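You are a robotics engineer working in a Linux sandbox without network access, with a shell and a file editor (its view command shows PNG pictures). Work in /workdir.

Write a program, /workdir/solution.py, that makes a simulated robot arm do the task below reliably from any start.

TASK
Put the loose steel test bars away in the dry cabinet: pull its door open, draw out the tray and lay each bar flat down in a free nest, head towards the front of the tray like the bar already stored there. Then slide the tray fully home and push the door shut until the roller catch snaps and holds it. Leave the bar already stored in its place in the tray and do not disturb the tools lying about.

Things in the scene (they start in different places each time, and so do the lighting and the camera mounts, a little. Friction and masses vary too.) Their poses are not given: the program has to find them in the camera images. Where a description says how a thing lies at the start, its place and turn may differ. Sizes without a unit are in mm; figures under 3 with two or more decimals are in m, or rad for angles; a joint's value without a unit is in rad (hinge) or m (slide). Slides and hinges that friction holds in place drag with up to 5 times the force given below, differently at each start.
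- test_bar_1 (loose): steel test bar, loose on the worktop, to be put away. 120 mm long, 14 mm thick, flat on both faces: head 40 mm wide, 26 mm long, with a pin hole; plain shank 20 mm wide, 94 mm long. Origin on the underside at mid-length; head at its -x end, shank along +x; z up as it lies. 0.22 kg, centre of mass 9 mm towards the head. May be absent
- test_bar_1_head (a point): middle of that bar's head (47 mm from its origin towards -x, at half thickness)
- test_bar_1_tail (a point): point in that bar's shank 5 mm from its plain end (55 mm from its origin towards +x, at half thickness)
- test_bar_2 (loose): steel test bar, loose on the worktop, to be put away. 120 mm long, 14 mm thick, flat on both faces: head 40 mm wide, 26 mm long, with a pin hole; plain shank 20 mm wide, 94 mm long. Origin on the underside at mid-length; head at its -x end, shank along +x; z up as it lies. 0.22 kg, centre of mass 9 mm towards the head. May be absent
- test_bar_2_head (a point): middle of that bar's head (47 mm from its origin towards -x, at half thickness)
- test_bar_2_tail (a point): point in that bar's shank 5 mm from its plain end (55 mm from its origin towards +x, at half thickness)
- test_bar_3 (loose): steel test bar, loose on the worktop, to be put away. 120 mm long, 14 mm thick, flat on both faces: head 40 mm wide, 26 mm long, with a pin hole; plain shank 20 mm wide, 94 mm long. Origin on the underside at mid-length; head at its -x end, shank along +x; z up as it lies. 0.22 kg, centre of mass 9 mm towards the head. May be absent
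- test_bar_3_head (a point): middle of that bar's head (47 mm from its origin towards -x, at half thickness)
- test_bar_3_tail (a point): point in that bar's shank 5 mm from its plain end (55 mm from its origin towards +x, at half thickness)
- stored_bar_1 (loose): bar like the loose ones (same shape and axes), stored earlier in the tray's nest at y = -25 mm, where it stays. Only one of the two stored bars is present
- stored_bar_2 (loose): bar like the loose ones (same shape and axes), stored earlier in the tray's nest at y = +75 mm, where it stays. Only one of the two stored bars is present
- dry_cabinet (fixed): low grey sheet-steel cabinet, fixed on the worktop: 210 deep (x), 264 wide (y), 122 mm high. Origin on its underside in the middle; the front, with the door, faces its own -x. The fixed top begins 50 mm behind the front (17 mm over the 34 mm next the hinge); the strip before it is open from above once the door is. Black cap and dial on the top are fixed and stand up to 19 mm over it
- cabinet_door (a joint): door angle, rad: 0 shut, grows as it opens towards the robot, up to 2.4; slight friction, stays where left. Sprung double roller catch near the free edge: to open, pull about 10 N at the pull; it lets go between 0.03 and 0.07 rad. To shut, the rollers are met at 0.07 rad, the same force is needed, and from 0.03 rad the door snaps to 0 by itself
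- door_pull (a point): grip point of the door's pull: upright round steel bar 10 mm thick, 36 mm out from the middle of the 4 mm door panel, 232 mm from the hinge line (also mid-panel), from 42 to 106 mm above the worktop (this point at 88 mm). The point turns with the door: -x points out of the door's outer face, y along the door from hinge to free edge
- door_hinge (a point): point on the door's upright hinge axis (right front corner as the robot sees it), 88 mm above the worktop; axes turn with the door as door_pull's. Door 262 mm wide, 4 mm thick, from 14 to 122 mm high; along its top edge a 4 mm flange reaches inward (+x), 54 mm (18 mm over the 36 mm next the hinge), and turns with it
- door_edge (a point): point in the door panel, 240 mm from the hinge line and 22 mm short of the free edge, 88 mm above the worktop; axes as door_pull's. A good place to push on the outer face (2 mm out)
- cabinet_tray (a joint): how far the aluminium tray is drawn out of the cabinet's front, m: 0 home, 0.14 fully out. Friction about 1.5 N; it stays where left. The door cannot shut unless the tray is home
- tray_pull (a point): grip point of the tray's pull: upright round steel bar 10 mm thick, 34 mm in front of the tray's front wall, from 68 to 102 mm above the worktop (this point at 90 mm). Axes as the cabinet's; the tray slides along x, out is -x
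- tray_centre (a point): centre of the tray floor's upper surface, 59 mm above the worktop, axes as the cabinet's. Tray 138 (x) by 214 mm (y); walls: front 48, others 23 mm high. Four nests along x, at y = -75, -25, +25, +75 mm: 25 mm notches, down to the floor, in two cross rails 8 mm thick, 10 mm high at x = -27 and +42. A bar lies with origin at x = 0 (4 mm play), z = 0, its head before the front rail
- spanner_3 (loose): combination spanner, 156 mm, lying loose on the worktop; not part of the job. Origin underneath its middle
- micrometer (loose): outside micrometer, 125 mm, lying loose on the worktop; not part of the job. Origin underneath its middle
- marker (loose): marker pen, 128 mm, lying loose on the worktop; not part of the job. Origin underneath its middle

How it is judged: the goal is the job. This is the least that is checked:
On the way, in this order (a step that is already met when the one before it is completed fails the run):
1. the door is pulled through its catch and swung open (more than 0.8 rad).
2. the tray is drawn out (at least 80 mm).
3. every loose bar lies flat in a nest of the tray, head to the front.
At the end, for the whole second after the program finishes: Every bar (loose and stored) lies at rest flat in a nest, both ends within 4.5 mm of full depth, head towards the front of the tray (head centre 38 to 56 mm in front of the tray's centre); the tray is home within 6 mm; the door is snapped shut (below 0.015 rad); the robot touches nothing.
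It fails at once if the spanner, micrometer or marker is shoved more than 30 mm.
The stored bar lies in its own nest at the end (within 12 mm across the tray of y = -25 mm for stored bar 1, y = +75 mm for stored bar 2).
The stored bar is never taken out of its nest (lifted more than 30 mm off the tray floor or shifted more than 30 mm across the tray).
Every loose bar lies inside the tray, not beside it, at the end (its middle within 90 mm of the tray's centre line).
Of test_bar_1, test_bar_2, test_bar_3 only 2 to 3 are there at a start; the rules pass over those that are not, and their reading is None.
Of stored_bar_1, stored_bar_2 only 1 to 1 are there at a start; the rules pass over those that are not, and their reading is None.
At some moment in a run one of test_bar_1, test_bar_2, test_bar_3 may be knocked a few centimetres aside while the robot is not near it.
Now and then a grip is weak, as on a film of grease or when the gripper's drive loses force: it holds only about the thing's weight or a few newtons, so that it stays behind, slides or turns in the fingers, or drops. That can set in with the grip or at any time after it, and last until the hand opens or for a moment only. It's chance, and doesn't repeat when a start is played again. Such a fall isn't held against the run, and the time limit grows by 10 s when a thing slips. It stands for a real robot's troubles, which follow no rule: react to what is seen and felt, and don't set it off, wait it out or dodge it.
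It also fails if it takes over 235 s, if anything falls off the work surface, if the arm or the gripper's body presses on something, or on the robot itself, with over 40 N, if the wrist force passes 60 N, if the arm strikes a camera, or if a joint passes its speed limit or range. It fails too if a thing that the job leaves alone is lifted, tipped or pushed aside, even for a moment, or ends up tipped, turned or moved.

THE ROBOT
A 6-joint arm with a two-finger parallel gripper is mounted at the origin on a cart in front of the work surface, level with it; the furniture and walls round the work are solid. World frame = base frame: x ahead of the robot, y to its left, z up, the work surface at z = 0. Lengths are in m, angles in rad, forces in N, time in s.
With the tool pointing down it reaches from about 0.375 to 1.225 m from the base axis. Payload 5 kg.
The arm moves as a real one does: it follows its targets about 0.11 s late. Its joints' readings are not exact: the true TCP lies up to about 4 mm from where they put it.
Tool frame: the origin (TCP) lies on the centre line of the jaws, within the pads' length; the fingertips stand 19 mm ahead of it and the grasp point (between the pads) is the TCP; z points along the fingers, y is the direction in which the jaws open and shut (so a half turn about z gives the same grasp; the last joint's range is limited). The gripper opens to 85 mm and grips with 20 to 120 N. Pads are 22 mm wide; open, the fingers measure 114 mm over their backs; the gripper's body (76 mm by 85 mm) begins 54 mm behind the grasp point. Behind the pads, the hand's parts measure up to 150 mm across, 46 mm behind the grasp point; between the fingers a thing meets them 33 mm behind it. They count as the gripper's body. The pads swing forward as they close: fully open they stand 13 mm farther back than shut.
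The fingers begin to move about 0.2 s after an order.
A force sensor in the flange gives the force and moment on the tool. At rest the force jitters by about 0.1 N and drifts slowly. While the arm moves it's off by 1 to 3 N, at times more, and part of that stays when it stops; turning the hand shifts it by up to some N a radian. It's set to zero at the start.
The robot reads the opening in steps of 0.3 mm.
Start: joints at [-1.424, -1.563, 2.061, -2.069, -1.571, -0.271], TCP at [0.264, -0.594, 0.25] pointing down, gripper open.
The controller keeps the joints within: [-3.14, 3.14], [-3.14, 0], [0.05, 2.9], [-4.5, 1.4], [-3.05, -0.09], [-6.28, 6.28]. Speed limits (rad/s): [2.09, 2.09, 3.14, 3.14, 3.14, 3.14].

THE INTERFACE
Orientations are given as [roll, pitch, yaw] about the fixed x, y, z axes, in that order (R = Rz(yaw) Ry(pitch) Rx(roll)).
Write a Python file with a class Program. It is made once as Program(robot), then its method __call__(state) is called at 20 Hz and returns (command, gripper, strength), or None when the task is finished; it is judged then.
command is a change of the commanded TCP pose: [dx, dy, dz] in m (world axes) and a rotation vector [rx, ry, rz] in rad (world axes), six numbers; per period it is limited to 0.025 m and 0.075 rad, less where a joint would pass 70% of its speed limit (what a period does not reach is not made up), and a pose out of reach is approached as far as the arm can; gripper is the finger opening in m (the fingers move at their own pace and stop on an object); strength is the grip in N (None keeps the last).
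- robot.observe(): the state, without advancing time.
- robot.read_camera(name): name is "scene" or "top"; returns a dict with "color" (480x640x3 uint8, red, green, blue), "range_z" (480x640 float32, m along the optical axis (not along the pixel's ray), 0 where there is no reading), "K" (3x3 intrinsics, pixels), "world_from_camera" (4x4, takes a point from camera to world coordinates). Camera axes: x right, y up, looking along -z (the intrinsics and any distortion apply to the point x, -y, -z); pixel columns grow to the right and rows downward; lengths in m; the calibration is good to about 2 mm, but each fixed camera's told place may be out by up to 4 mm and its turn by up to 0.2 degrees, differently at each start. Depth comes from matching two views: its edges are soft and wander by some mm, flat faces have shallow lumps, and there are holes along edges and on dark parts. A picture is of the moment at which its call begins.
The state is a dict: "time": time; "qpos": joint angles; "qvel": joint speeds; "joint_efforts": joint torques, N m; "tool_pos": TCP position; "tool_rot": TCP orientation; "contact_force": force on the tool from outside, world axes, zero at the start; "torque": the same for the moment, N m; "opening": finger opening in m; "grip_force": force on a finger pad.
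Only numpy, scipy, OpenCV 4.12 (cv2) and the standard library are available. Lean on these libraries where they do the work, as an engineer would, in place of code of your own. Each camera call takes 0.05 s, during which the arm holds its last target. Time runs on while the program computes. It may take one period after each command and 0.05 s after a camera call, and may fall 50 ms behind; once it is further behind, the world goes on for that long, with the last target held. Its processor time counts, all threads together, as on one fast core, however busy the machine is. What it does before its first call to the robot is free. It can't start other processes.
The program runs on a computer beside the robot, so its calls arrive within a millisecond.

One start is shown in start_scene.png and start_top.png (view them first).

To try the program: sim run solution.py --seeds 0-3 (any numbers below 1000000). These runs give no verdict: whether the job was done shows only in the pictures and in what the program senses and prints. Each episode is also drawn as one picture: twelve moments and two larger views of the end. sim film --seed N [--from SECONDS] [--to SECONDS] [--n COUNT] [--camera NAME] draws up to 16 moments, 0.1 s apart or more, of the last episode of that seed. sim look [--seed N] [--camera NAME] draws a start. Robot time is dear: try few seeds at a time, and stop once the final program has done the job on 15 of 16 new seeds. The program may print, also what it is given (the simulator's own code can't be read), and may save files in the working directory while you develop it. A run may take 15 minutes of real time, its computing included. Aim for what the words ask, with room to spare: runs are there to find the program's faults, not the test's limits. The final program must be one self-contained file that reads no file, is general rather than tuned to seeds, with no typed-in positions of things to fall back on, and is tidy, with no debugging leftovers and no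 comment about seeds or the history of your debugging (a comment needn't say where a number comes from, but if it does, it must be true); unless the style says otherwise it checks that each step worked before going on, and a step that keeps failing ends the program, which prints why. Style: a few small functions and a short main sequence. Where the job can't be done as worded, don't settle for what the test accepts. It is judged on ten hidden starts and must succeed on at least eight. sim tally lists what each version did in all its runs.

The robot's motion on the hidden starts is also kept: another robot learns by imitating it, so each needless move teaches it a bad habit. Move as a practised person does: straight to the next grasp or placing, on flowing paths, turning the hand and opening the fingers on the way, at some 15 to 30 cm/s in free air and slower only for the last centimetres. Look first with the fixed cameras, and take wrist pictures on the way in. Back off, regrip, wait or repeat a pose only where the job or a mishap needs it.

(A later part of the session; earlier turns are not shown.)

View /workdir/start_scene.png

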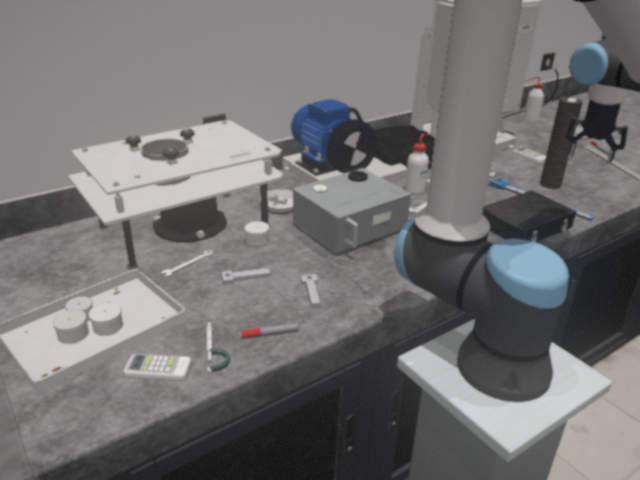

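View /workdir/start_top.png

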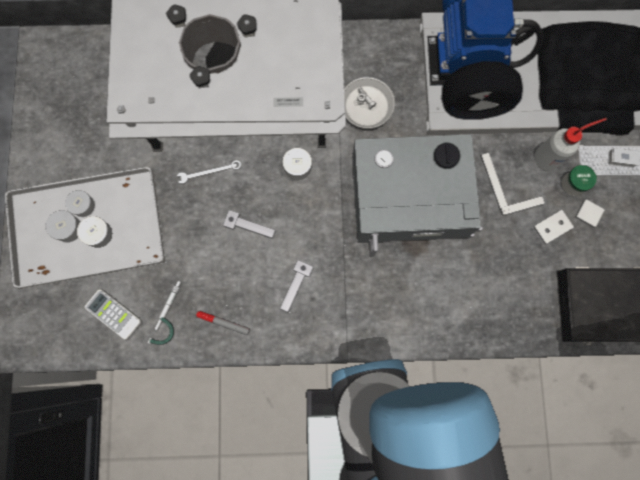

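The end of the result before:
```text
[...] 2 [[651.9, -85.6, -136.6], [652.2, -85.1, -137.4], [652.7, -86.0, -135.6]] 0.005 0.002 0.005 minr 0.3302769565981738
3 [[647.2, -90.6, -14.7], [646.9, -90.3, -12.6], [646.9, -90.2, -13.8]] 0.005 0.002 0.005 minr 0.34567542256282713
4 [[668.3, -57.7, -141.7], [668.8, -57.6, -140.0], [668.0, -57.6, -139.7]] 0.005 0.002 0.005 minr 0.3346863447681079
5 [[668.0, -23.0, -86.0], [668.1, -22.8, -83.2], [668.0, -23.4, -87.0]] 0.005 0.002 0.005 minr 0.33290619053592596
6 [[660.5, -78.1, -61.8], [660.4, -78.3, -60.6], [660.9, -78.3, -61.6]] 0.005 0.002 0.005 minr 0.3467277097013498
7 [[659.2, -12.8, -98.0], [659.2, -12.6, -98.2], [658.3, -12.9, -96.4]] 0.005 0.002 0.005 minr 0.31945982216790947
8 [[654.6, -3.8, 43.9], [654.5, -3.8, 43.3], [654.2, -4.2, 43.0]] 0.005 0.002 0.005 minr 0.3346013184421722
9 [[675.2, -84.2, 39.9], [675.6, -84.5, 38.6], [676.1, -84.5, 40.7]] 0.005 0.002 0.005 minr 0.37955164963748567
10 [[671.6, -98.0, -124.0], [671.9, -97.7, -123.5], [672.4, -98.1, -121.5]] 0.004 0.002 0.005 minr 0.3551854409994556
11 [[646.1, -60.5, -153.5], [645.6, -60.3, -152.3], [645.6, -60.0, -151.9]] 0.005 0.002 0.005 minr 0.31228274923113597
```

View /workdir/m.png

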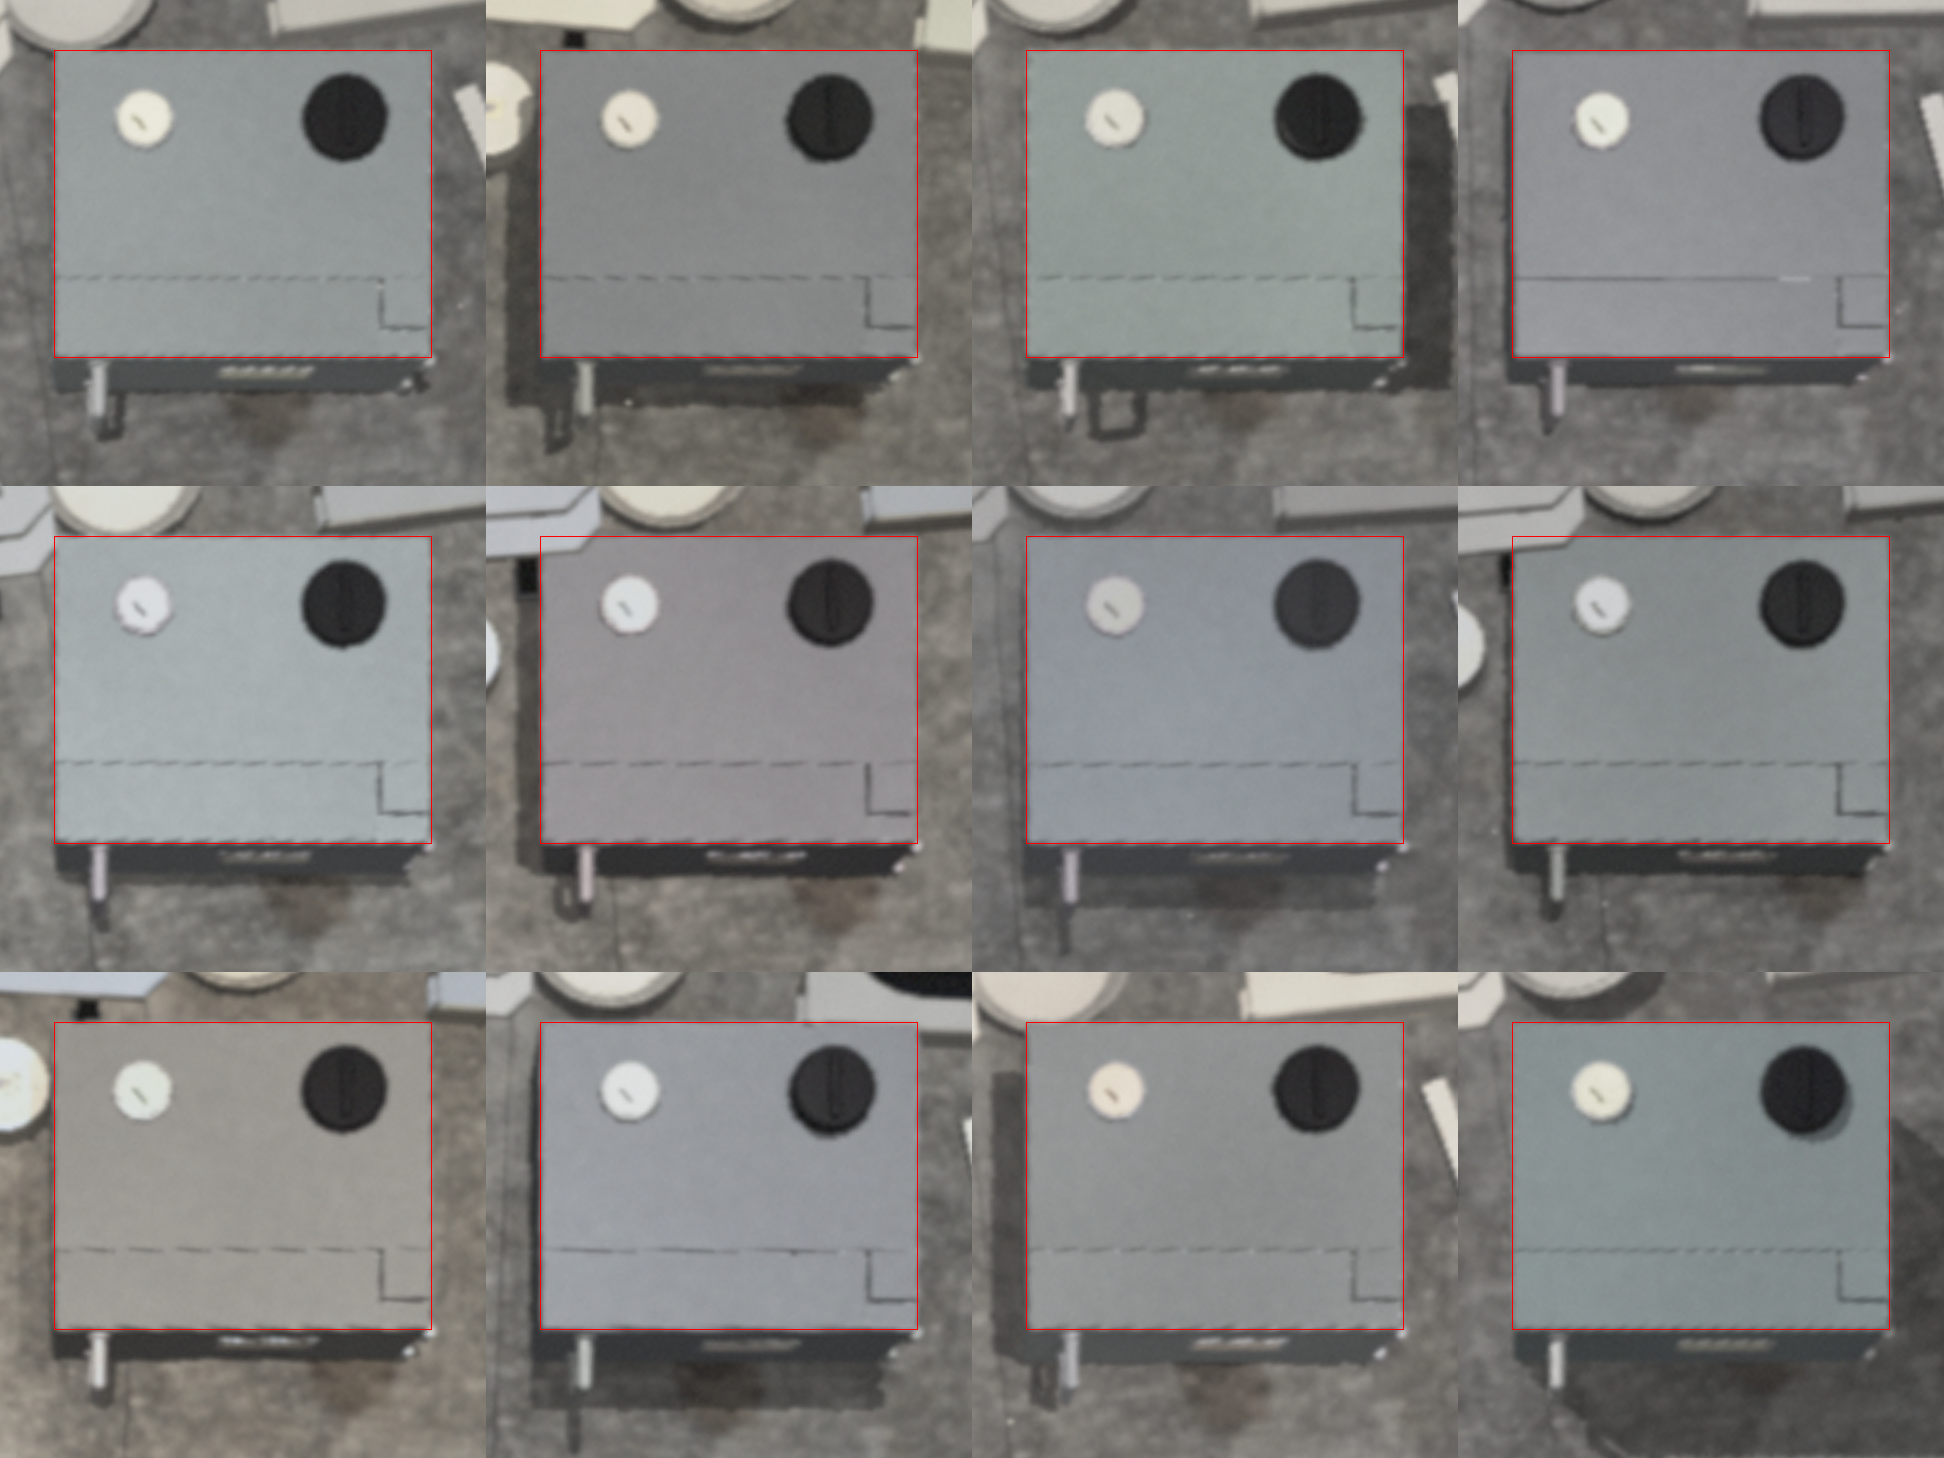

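```bash
cd /workdir; cat perc.py > e1.py; cat >> e1.py <<'E'
import pickle
DT=0.05
class Program:
    def __init__(s, robot):
        s.r=robot; s.st=robot.observe(); s.cmd=np.r_[s.st['tool_pos'],s.st['tool_rot'][2]]; s.op=0.085; s.f=60; s.g=s.main(); s.log=[]; s.pics={}; s.tag=''
    def __call__(s, st):
        s.st=st
        t=next(s.g,None)
        s.log.append((s.tag,s.cmd.copy(),st))
        if t is None:
            pickle.dump((s.log,s.pics,s.cab,s.L),open('e1.pkl','wb')); return None
        d=t-s.cmd; s.cmd=t.copy()
        return np.r_[d[:3],0,0,d[3]], s.op, s.f
    def mv(s,t,v=.25):
        a=s.cmd.copy(); t=np.array(t,float)
        n=int(max(np.linalg.norm((t-a)[:3])/v,abs(t[3]-a[3])/1.2,.25)*1.57/DT)+1
        for i in range(1,n+1): yield a+(t-a)*(1-np.cos(np.pi*i/n))/2
    def wait(s,n):
        for i in range(n): yield s.cmd
    def pic(s,n):
        s.pics[n]=(s.r.read_camera('top'),s.r.read_camera('scene'),s.st)
    def main(s):
        c=s.r.read_camera('top'); s.L=levelling(View(c)); cab=s.cab=find_cabinet(View(c,s.L))
        hinge=to_world(cab,[-.108,-.132])
        P=lambda a,r=0: np.r_[to_world(np.r_[hinge,cab[2]+a],[-.036,.232+r]),.095,cab[2]+a]
        s.op=.04; s.tag='go'
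        yield from s.mv(P(0)+[0,0,.08,0]); yield from s.mv(P(0)); yield from s.wait(5)
        s.tag='grip'; f0=s.st['contact_force'].copy(); s.op=0; s.f=40; r=0
        yield from s.wait(20)
        s.tag='comply'
        def fr(a): return (s.st['contact_force']-f0)[:2]@[-np.sin(cab[2]+a),np.cos(cab[2]+a)]
        for i in range(20):
            r+=fr(0)*2e-5; yield P(0,r)
        s.pic('door0')
        s.tag='swing'
        n=120
        for i in range(1,n+1):
            a=2.0*(1-np.cos(np.pi*i/n))/2
            r+=fr(a)*2e-5
            if np.linalg.norm(s.st['contact_force'])>35: print('abort'); return
            yield P(a,r)
        yield from s.wait(8); s.tag='rel'; s.op=.04; yield from s.wait(12)
        yield from s.mv(s.cmd+[0,0,.08,0]); yield from s.wait(4); s.pic('open')
        yield from s.mv([.45,.25,.2,cab[2]+np.pi]); yield from s.wait(4); s.pic('away')
        yield from s.mv([.4,-.3,.2,cab[2]+np.pi]); yield from s.wait(4); s.pic('right')
E
sim run e1.py --seeds 11; python3 - <<'E'
import pickle,numpy as np,cv2
np.set_printoptions(precision=1,suppress=True,linewidth=200)
log,pics,cab,L=pickle.load(open('e1.pkl','rb'))
for i,(t,c,s) in enumerate(log):
    if (t in('grip','rel') and i%1==0 and s['time']<8) or i%4==0 and s['time']<20: print(t,round(s['time'],2),c[:3]*1e3,(s['tool_pos']-c[:3])*1e3,s['contact_force'],s['torque']*10,round(s['opening']*1e3,1),round(s['grip_force'],1),round(s['qpos'][2],2))
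cv2.imwrite('m.png',np.vstack([np.hstack([p[k]['color'][...,::-1] for p in pics.values()]) for k in (0,1)]))
E
ls pics
```

View /workdir/m.png

```text
seed 11: ran (24.05 s)
  peaks (forces smoothed over 0.04 s; joint_speed as a share of its limit): {'wrist_N': 52.18, 'joint_speed': 0.34}
seed 11 drawn, picture: /workdir/pics/film_15_11.png
1 run
go 0.0 [ 263.7 -594.1  250.4] [0. 0. 0.] [0. 0. 0.] [ 0.  -0.1 -0. ] 85.4 0.0 2.06
go 0.25 [ 265.  -590.9  250. ] [-0.9 -2.2  0.3] [ 0.  -0.4 -0.1] [-0.4  0.2  0. ] 85.4 0.0 2.06
go 0.45 [ 268.8 -581.2  248.9] [-2.2 -5.6  0.6] [ 0.  -1.3  0. ] [-0.3  0.2 -0. ] 59.0 0.0 2.07
go 0.65 [ 275.  -565.2  247. ] [-3.4 -8.8  1. ] [ 0.2  0.2 -0.4] [-0.4  0.1 -0.1] 40.0 0.0 2.09
go 0.85 [ 283.6 -543.3  244.5] [ -4.6 -11.9   1.4] [ 0.9 -1.7  0.6] [-0.3  0.  -0.1] 40.0 0.0 2.11
go 1.05 [ 294.3 -515.9  241.3] [ -5.7 -14.7   1.7] [-0.5 -0.5  0.3] [-0.3  0.1  0. ] 40.0 0.0 2.15
go 1.25 [ 306.9 -483.5  237.6] [ -6.6 -17.2   2. ] [-0.6  0.7 -0.2] [-0.2  0.1  0. ] 40.0 0.0 2.18
go 1.45 [ 321.2 -446.9  233.4] [ -7.5 -19.4   2.3] [ 1.2 -2.6 -0.6] [-0.1  0.1 -0.1] 40.0 0.0 2.22
go 1.65 [ 336.9 -406.6  228.8] [ -8.1 -21.3   2.5] [ 0.2 -0.3 -0.2] [-0.2  0.2  0. ] 40.0 0.0 2.26
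go 1.85 [ 353.7 -363.6  223.8] [ -8.6 -22.6   2.7] [ 1.3 -1.8  0.6] [-0.1  0.1  0.1] 40.0 0.0 2.3
go 2.05 [ 371.2 -318.6  218.6] [ -8.9 -23.6   2.8] [ 0.8 -0.7 -0.1] [-0.   0.1 -0. ] 40.0 0.0 2.34
go 2.25 [ 389.2 -272.6  213.3] [ -9.1 -24.1   2.8] [ 0.5 -1.2  0.6] [-0.   0.1  0. ] 40.0 0.0 2.37
go 2.45 [ 407.1 -226.5  208. ] [ -9.1 -24.1   2.8] [ 1.8 -1.3  1. ] [0.  0.1 0. ] 40.0 0.0 2.39
go 2.65 [ 424.8 -181.2  202.8] [ -8.9 -23.6   2.7] [ 2.8 -0.5  0.4] [ 0.1  0.1 -0. ] 40.0 0.0 2.41
go 2.85 [ 441.8 -137.6  197.8] [ -8.6 -22.7   2.6] [ 2.1 -0.8  1.4] [ 0.1  0.1 -0. ] 40.0 0.0 2.41
go 3.05 [457.8 -96.6 193.1] [ -8.1 -21.3   2.5] [ 2.5 -0.4  0.8] [ 0.1  0.2 -0. ] 40.0 0.0 2.42
go 3.25 [472.5 -59.  188.7] [ -7.4 -19.5   2.2] [ 2.8 -0.6 -0.4] [0.2 0.1 0. ] 40.0 0.0 2.41
go 3.45 [485.6 -25.5 184.9] [ -6.6 -17.2   2. ] [ 3.4 -0.2  1.2] [ 0.2  0.2 -0. ] 40.0 0.0 2.4
go 3.65 [496.8   3.2 181.6] [ -5.6 -14.7   1.7] [2.1 1.6 1.1] [0.2 0.1 0. ] 40.0 0.0 2.39
go 3.85 [505.9  26.5 178.9] [ -4.5 -11.8   1.4] [ 3.7  0.8 -0. ] [0.3 0.1 0. ] 40.0 0.0 2.38
go 4.05 [512.7  44.  176.9] [-3.4 -8.7  1. ] [2.4 1.  0.4] [ 0.2  0.  -0. ] 40.0 0.0 2.37
go 4.25 [517.1  55.3 175.6] [-2.1 -5.4  0.7] [ 2.3  1.6 -0.5] [ 0.3  0.1 -0. ] 40.0 0.0 2.36
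go 4.45 [519.   60.2 175. ] [-0.8 -2.1  0.2] [2.6 1.1 0.3] [0.3 0.2 0.1] 40.0 0.0 2.35
go 4.65 [519.1  60.4 161.2] [ 0.2 -0.1 10.7] [2.5 0.7 1.7] [ 0.   0.2 -0. ] 40.0 0.0 2.35
go 4.85 [519.1  60.4 118.4] [ 0.5 -0.1 22.7] [3.2 0.8 1.1] [-0.1  0.2  0. ] 40.0 0.0 2.39
go 5.05 [519.1  60.4  95. ] [-0.2  0.   8.5] [ 2.1 -0.2 -1. ] [-0.1  0.2 -0. ] 40.0 0.0 2.42
go 5.25 [519.1  60.4  95. ] [-0.2  0.   0.1] [2.9 0.5 0.2] [-0.   0.2  0. ] 40.0 0.0 2.43
grip 5.3 [519.1  60.4  95. ] [-0.1  0.   0. ] [2.7 1.  0.5] [-0.   0.1  0.1] 40.0 0.0 2.43
grip 5.35 [519.1  60.4  95. ] [-0.1  0.  -0. ] [2.6 0.8 0.4] [-0.1  0.2  0. ] 40.0 0.0 2.43
grip 5.4 [519.1  60.4  95. ] [-0.  0. -0.] [2.9 0.7 0.7] [-0.1  0.2 -0. ] 40.0 0.0 2.43
grip 5.45 [519.1  60.4  95. ] [-0.  0. -0.] [2.9 0.7 0.8] [-0.1  0.2  0. ] 40.0 0.0 2.43
grip 5.5 [519.1  60.4  95. ] [-0.  0. -0.] [2.4 0.9 0.3] [-0.1  0.2  0. ] 40.0 0.0 2.43
grip 5.55 [519.1  60.4  95. ] [-0.  0. -0.] [2.5 0.9 0.2] [-0.1  0.2  0. ] 34.0 0.0 2.43
grip 5.6 [519.1  60.4  95. ] [-0.  0. -0.] [2.5 0.7 0.5] [-0.1  0.3  0.1] 26.7 0.0 2.43
grip 5.65 [519.1  60.4  95. ] [-0.  0. -0.] [2.6 0.5 0.2] [-0.   0.2  0.1] 19.3 0.0 2.43
grip 5.7 [519.1  60.4  95. ] [0.1 0.8 0.1] [ 8.8 59.2 10.2] [158.5 -18.3   2.2] 12.0 29.1 2.43
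grip 5.75 [519.1  60.4  95. ] [0.3 2.3 0.1] [10.6 49.3  7.1] [129.4 -20.1   1.9] 9.0 44.5 2.43
grip 5.8 [519.1  60.4  95. ] [0.3 2.3 0.1] [12.2 49.9  4.8] [131.5 -24.2   1.9] 9.0 44.2 2.43
grip 5.85 [519.1  60.4  95. ] [0.3 2.3 0.1] [12.  49.5  4.8] [129.9 -24.1   1.9] 9.0 44.2 2.43
grip 5.9 [519.1  60.4  95. ] [0.3 2.3 0.1] [12.1 49.   5.1] [129.3 -23.9   1.8] 9.0 44.1 2.43
grip 5.95 [519.1  60.4  95. ] [0.3 2.4 0.1] [12.  49.1  4.7] [129.1 -23.9   1.8] 9.0 44.1 2.43
grip 6.0 [519.1  60.4  95. ] [0.3 2.3 0.1] [11.7 49.   5.1] [129.  -23.9   1.8] 9.0 44.1 2.43
grip 6.05 [519.1  60.4  95. ] [0.3 2.4 0.1] [12.  49.3  5.1] [129.  -23.8   1.8] 9.0 44.1 2.43
grip 6.1 [519.1  60.4  95. ] [0.3 2.3 0.1] [11.8 48.8  4.9] [128.9 -23.9   1.8] 9.0 44.1 2.43
grip 6.15 [519.1  60.4  95. ] [0.3 2.3 0.1] [12.1 49.2  5.1] [129.  -23.9   1.8] 9.0 44.1 2.43
grip 6.2 [519.1  60.4  95. ] [0.3 2.3 0.1] [11.8 48.8  5.1] [129.  -23.9   1.8] 9.0 44.1 2.43
grip 6.25 [519.1  60.4  95. ] [0.3 2.4 0.1] [12.2 49.1  5. ] [129.  -23.8   1.8] 9.0 44.1 2.43
comply 6.45 [519.5  63.   95. ] [-0.   0.1  0.1] [ 5.8 26.3  5.7] [69.1 -8.8  0.9] 9.0 43.5 2.43
comply 6.65 [519.6  63.9  95. ] [-0.  -0.2  0.1] [-2.1 -2.2  6.6] [-6.3 12.6 -0.3] 9.0 44.1 2.43
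comply 6.85 [519.6  63.6  95. ] [ 0.  -0.   0.1] [-1.7 -0.7  6.8] [-2.9 12.  -0.2] 9.0 44.2 2.43
comply 7.05 [519.5  63.5  95. ] [0.  0.1 0.1] [-1.2  2.   6.5] [ 3.7  9.6 -0.2] 9.0 44.1 2.43
comply 7.25 [519.5  63.5  95. ] [0.  0.  0.1] [-0.9  2.1  6.6] [ 3.6  9.5 -0.1] 9.0 44.1 2.43
swing 7.55 [518.8  63.5  95. ] [0.7 0.  0.1] [4.4 1.4 0.7] [ 3.  -5.5 -0.2] 9.0 43.4 2.43
swing 7.75 [515.6  63.6  95. ] [ 2.5 -0.1  0.2] [ 17.3   0.4 -11.6] [  1.5 -37.4  -0.4] 9.0 41.9 2.43
swing 7.95 [509.8  63.5  95. ] [ 3.7 -0.   0.2] [ 8.8 -0.3 -4.5] [ -3.1 -16.4  -0.3] 9.0 42.9 2.44
swing 8.15 [501.5  62.9  95. ] [4.5 0.3 0.1] [-2.4 -0.3  7.9] [-2.6 17.3 -0.1] 9.0 44.5 2.45
swing 8.35 [490.8  61.7  95. ] [5.9 0.6 0.1] [ 5.   0.8 -0.6] [ 1.8 -4.7 -0.1] 9.0 43.5 2.46
swing 8.55 [477.9  59.8  95. ] [7.  1.1 0.1] [ 5.6  0.3 -1.2] [ 1.  -5.  -0.1] 9.0 43.3 2.48
swing 8.75 [463.1  56.7  95. ] [8.  1.7 0.1] [ 5.2  0.9 -2. ] [ 0.4 -5.3  0. ] 9.0 43.3 2.51
swing 8.95 [446.6  52.   95. ] [8.8 2.5 0.1] [ 5.3 -0.2 -1.9] [-0.6 -6.   0.1] 9.0 43.2 2.53
swing 9.15 [428.9  45.3  95. ] [9.4 3.5 0.1] [ 6.7 -0.7 -2.9] [-1.1 -6.7  0.3] 9.0 43.2 2.56
swing 9.35 [410.3  36.6  95. ] [9.8 4.6 0.1] [ 6.5  2.  -3.8] [ 0.1 -7.   0.4] 9.0 43.2 2.59
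swing 9.55 [391.5  25.6  95. ] [9.9 5.8 0.1] [ 8.3 -0.8 -6. ] [ -5.4 -10.9   0.5] 9.0 43.0 2.62
swing 9.75 [372.9  12.   95. ] [9.7 7.1 0.1] [ 7.6  1.  -6. ] [ -4.6 -12.2   0.7] 9.0 43.0 2.65
swing 9.95 [355.2  -3.8  95. ] [9.3 8.3 0.1] [ 8.   0.1 -4.8] [ -4.1 -14.2   0.8] 9.0 43.1 2.68
swing 10.15 [338.8 -21.9  95. ] [8.6 9.4 0.1] [11.4  1.3 -6.3] [ -4.4 -17.4   1. ] 9.0 43.0 2.71
swing 10.35 [324.2 -41.8  95. ] [ 7.7 10.4  0.2] [10.8  1.2 -5.1] [ -1.9 -17.9   1.2] 9.0 43.3 2.73
swing 10.55 [311.8 -63.2  95. ] [ 6.7 11.1  0.2] [12.1  2.9 -4.2] [ -0.4 -19.8   1.3] 9.0 43.4 2.74
swing 10.75 [301.8 -85.5  95. ] [ 5.4 11.6  0.2] [11.8  3.  -3.7] [  0.4 -23.3   1.3] 9.0 43.4 2.75
swing 10.95 [ 294.4 -108.3   95. ] [ 4.2 11.8  0.2] [13.7  3.5 -3.7] [  1.9 -26.5   1.2] 9.0 43.4 2.75
swing 11.15 [ 289.6 -131.    95. ] [ 2.8 11.8  0.2] [10.6  6.9 -1.5] [  6.2 -22.    1.3] 9.0 43.7 2.75
swing 11.35 [ 287.  -152.9   95. ] [ 1.6 11.4  0.2] [10.6  6.9  0.5] [  8.5 -21.9   1.3] 9.0 43.7 2.74
swing 11.55 [ 286.4 -173.8   95. ] [ 0.5 10.8  0.1] [9.  7.8 0.3] [ 10.6 -20.    1.4] 9.0 43.8 2.73
swing 11.75 [ 287.7 -193.1   95. ] [-0.4 10.1  0.1] [10.   8.   2.8] [ 12.4 -16.7   1.3] 9.0 43.9 2.72
swing 11.95 [ 290.1 -210.6   95. ] [-1.1  9.1  0.1] [5.2 9.3 4.2] [ 12.9 -10.2   1.3] 9.0 44.1 2.7
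swing 12.15 [ 293.3 -226.1   95. ] [-1.5  8.   0.1] [5.7 9.5 5.1] [ 14.  -11.4   1.2] 9.0 44.1 2.68
swing 12.35 [ 297.1 -239.4   95. ] [-1.8  6.8  0.1] [4.4 8.7 5.3] [14.  -7.9  1.2] 9.0 44.2 2.67
swing 12.55 [ 300.8 -250.3   95. ] [-1.8  5.6  0.1] [2.4 8.5 5.7] [13.7 -5.5  1.2] 9.0 44.2 2.65
swing 12.75 [ 304.1 -259.    95. ] [-1.6  4.4  0.1] [3.  9.2 4.8] [14.  -5.4  1.2] 9.0 44.3 2.64
swing 12.95 [ 306.8 -265.3   95. ] [-1.3  3.2  0.1] [1.7 8.6 5.2] [13.1 -2.5  1.1] 9.0 44.3 2.62
swing 13.15 [ 308.7 -269.3   95. ] [-0.8  2.   0.1] [1.6 8.6 5.8] [13. -2.  1.] 9.0 44.3 2.62
swing 13.35 [ 309.5 -271.    95. ] [-0.3  0.8  0.1] [1.6 8.9 5.6] [13.2 -2.1  1.2] 9.0 44.4 2.61
swing 13.55 [ 309.6 -271.1   95. ] [0.1 0.  0.1] [1.  8.6 6.5] [12.6 -0.6  1.2] 9.0 44.4 2.61
swing 13.75 [ 309.6 -271.1   95. ] [ 0.1 -0.   0.1] [1.1 8.6 6.3] [12.5 -0.5  1.1] 9.0 44.4 2.61
rel 13.95 [ 309.6 -271.1   95. ] [ 0.1 -0.   0.1] [1. 9. 6.] [12.5 -0.5  1.1] 9.0 44.4 2.61
rel 14.15 [ 309.6 -271.1   95. ] [-0.  0.  0.] [1.3 6.1 0.2] [-0.2  0.1 -0.5] 29.9 0.0 2.61
rel 14.35 [ 309.6 -271.1   95. ] [-0.  0. -0.] [1.3 6.5 0.1] [-0.2  0.1 -0.5] 40.0 0.0 2.61
rel 14.55 [ 309.6 -271.1  108.8] [ -0.1   0.2 -10.8] [ 1.3  4.8 -1.4] [-0.1  0.1 -0.4] 40.0 0.0 2.61
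rel 14.75 [ 309.6 -271.1  151.6] [ -0.   -0.  -22.8] [ 1.   7.4 -1.5] [-0.2  0.1 -0.5] 40.0 0.0 2.57
rel 14.95 [ 309.6 -271.1  175. ] [ 0.2 -0.4 -8.6] [2.5 5.8 2.1] [-0.3  0.1 -0.5] 40.0 0.0 2.53
rel 15.15 [ 309.6 -271.1  175. ] [ 0.1 -0.1 -0.1] [1.1 5.8 0.1] [-0.3  0.1 -0.5] 40.0 0.0 2.52
rel 15.45 [ 310.8 -266.7  175.2] [-0.8 -3.  -0.1] [ 1.1  4.5 -0.2] [-0.6  0.3 -0.5] 40.0 0.0 2.52
rel 15.65 [ 314.3 -253.5  175.8] [-2.  -7.5 -0.3] [2.2 5.8 0.8] [-0.7  0.3 -0.5] 40.0 0.0 2.52
rel 15.85 [ 320.1 -232.1  176.9] [ -3.1 -11.8  -0.6] [0.3 4.7 1.4] [-0.6  0.2 -0.4] 40.0 0.0 2.53
rel 16.05 [ 327.9 -203.1  178.3] [ -4.1 -15.6  -0.7] [1.9 6.2 0.7] [-0.5  0.3 -0.5] 40.0 0.0 2.54
rel 16.25 [ 337.5 -167.6  180. ] [ -4.9 -19.   -0.9] [ 2.  4. -1.] [-0.4  0.2 -0.5] 40.0 0.0 2.55
rel 16.45 [ 348.5 -126.7  181.9] [ -5.6 -21.7  -1. ] [-0.2  7.  -0.2] [-0.4  0.2 -0.5] 40.0 0.0 2.56
rel 16.65 [360.6 -81.9 184.1] [ -6.1 -23.7  -1.1] [-0.8  5.6 -0.9] [-0.4  0.2 -0.5] 40.0 0.0 2.56
rel 16.85 [373.3 -34.6 186.3] [ -6.3 -24.9  -1.2] [0.1 5.6 1. ] [-0.3  0.2 -0.5] 40.0 0.0 2.55
rel 17.05 [386.3  13.5 188.7] [ -6.4 -25.2  -1.2] [-1.2  4.6 -0.2] [-0.3  0.1 -0.5] 40.0 0.0 2.54
rel 17.25 [399.   60.7 190.9] [ -6.3 -24.7  -1.1] [-1.2  4.4  0. ] [-0.2  0.1 -0.5] 40.0 0.0 2.52
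rel 17.45 [411.1 105.6 193.1] [ -6.  -23.4  -1. ] [-1.7  3.9  0.8] [-0.   0.  -0.5] 40.0 0.0 2.49
rel 17.65 [422.1 146.5 195. ] [ -5.5 -21.2  -0.9] [-1.   4.5 -0.3] [-0.   0.1 -0.6] 40.0 0.0 2.46
rel 17.85 [431.7 182.  196.7] [ -4.7 -18.2  -0.8] [-2.2  4.2  0.6] [ 0.   0.1 -0.5] 40.0 0.0 2.43
rel 18.05 [439.5 211.  198.1] [ -3.8 -14.7  -0.6] [-2.2  4.4  0.3] [ 0.2 -0.  -0.6] 40.0 0.0 2.39
rel 18.25 [445.3 232.4 199.2] [ -2.8 -10.7  -0.5] [-1.3  6.  -0.8] [ 0.1 -0.  -0.5] 40.0 0.0 2.37
rel 18.45 [448.8 245.6 199.8] [-1.7 -6.3 -0.3] [-2.9  4.7 -1.9] [ 0.2  0.1 -0.5] 40.0 0.0 2.35
rel 18.65 [450. 250. 200.] [-0.4 -1.7 -0.1] [-1.9  5.   0.1] [ 0.2  0.  -0.5] 40.0 0.0 2.34
rel 18.85 [450. 250. 200.] [-0. -0. -0.] [-1.8  4.7  0.1] [-0.3  0.1 -0.5] 40.0 0.0 2.34
rel 19.15 [449.6 245.6 200. ] [ 0.3  3.  -0. ] [-1.8  6.   0.4] [ 0.1  0.1 -0.6] 40.0 0.0 2.34
rel 19.35 [448.4 232.5 200. ] [ 0.7  7.5 -0. ] [-2.3  5.2  0.1] [ 0.2  0.  -0.6] 40.0 0.0 2.34
rel 19.55 [446.5 211.1 200. ] [ 1.1 11.7  0. ] [-2.8  5.4  0.2] [ 0.2  0.1 -0.6] 40.0 0.0 2.36
rel 19.75 [443.8 182.1 200. ] [ 1.5 15.6  0. ] [-0.8  5.7 -0.8] [ 0.2  0.1 -0.6] 40.0 0.0 2.38
rel 19.95 [440.6 146.5 200. ] [ 1.8 19.   0. ] [-1.9  5.5 -0.2] [ 0.1  0.1 -0.6] 40.0 0.0 2.4
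film_15_11.png
```

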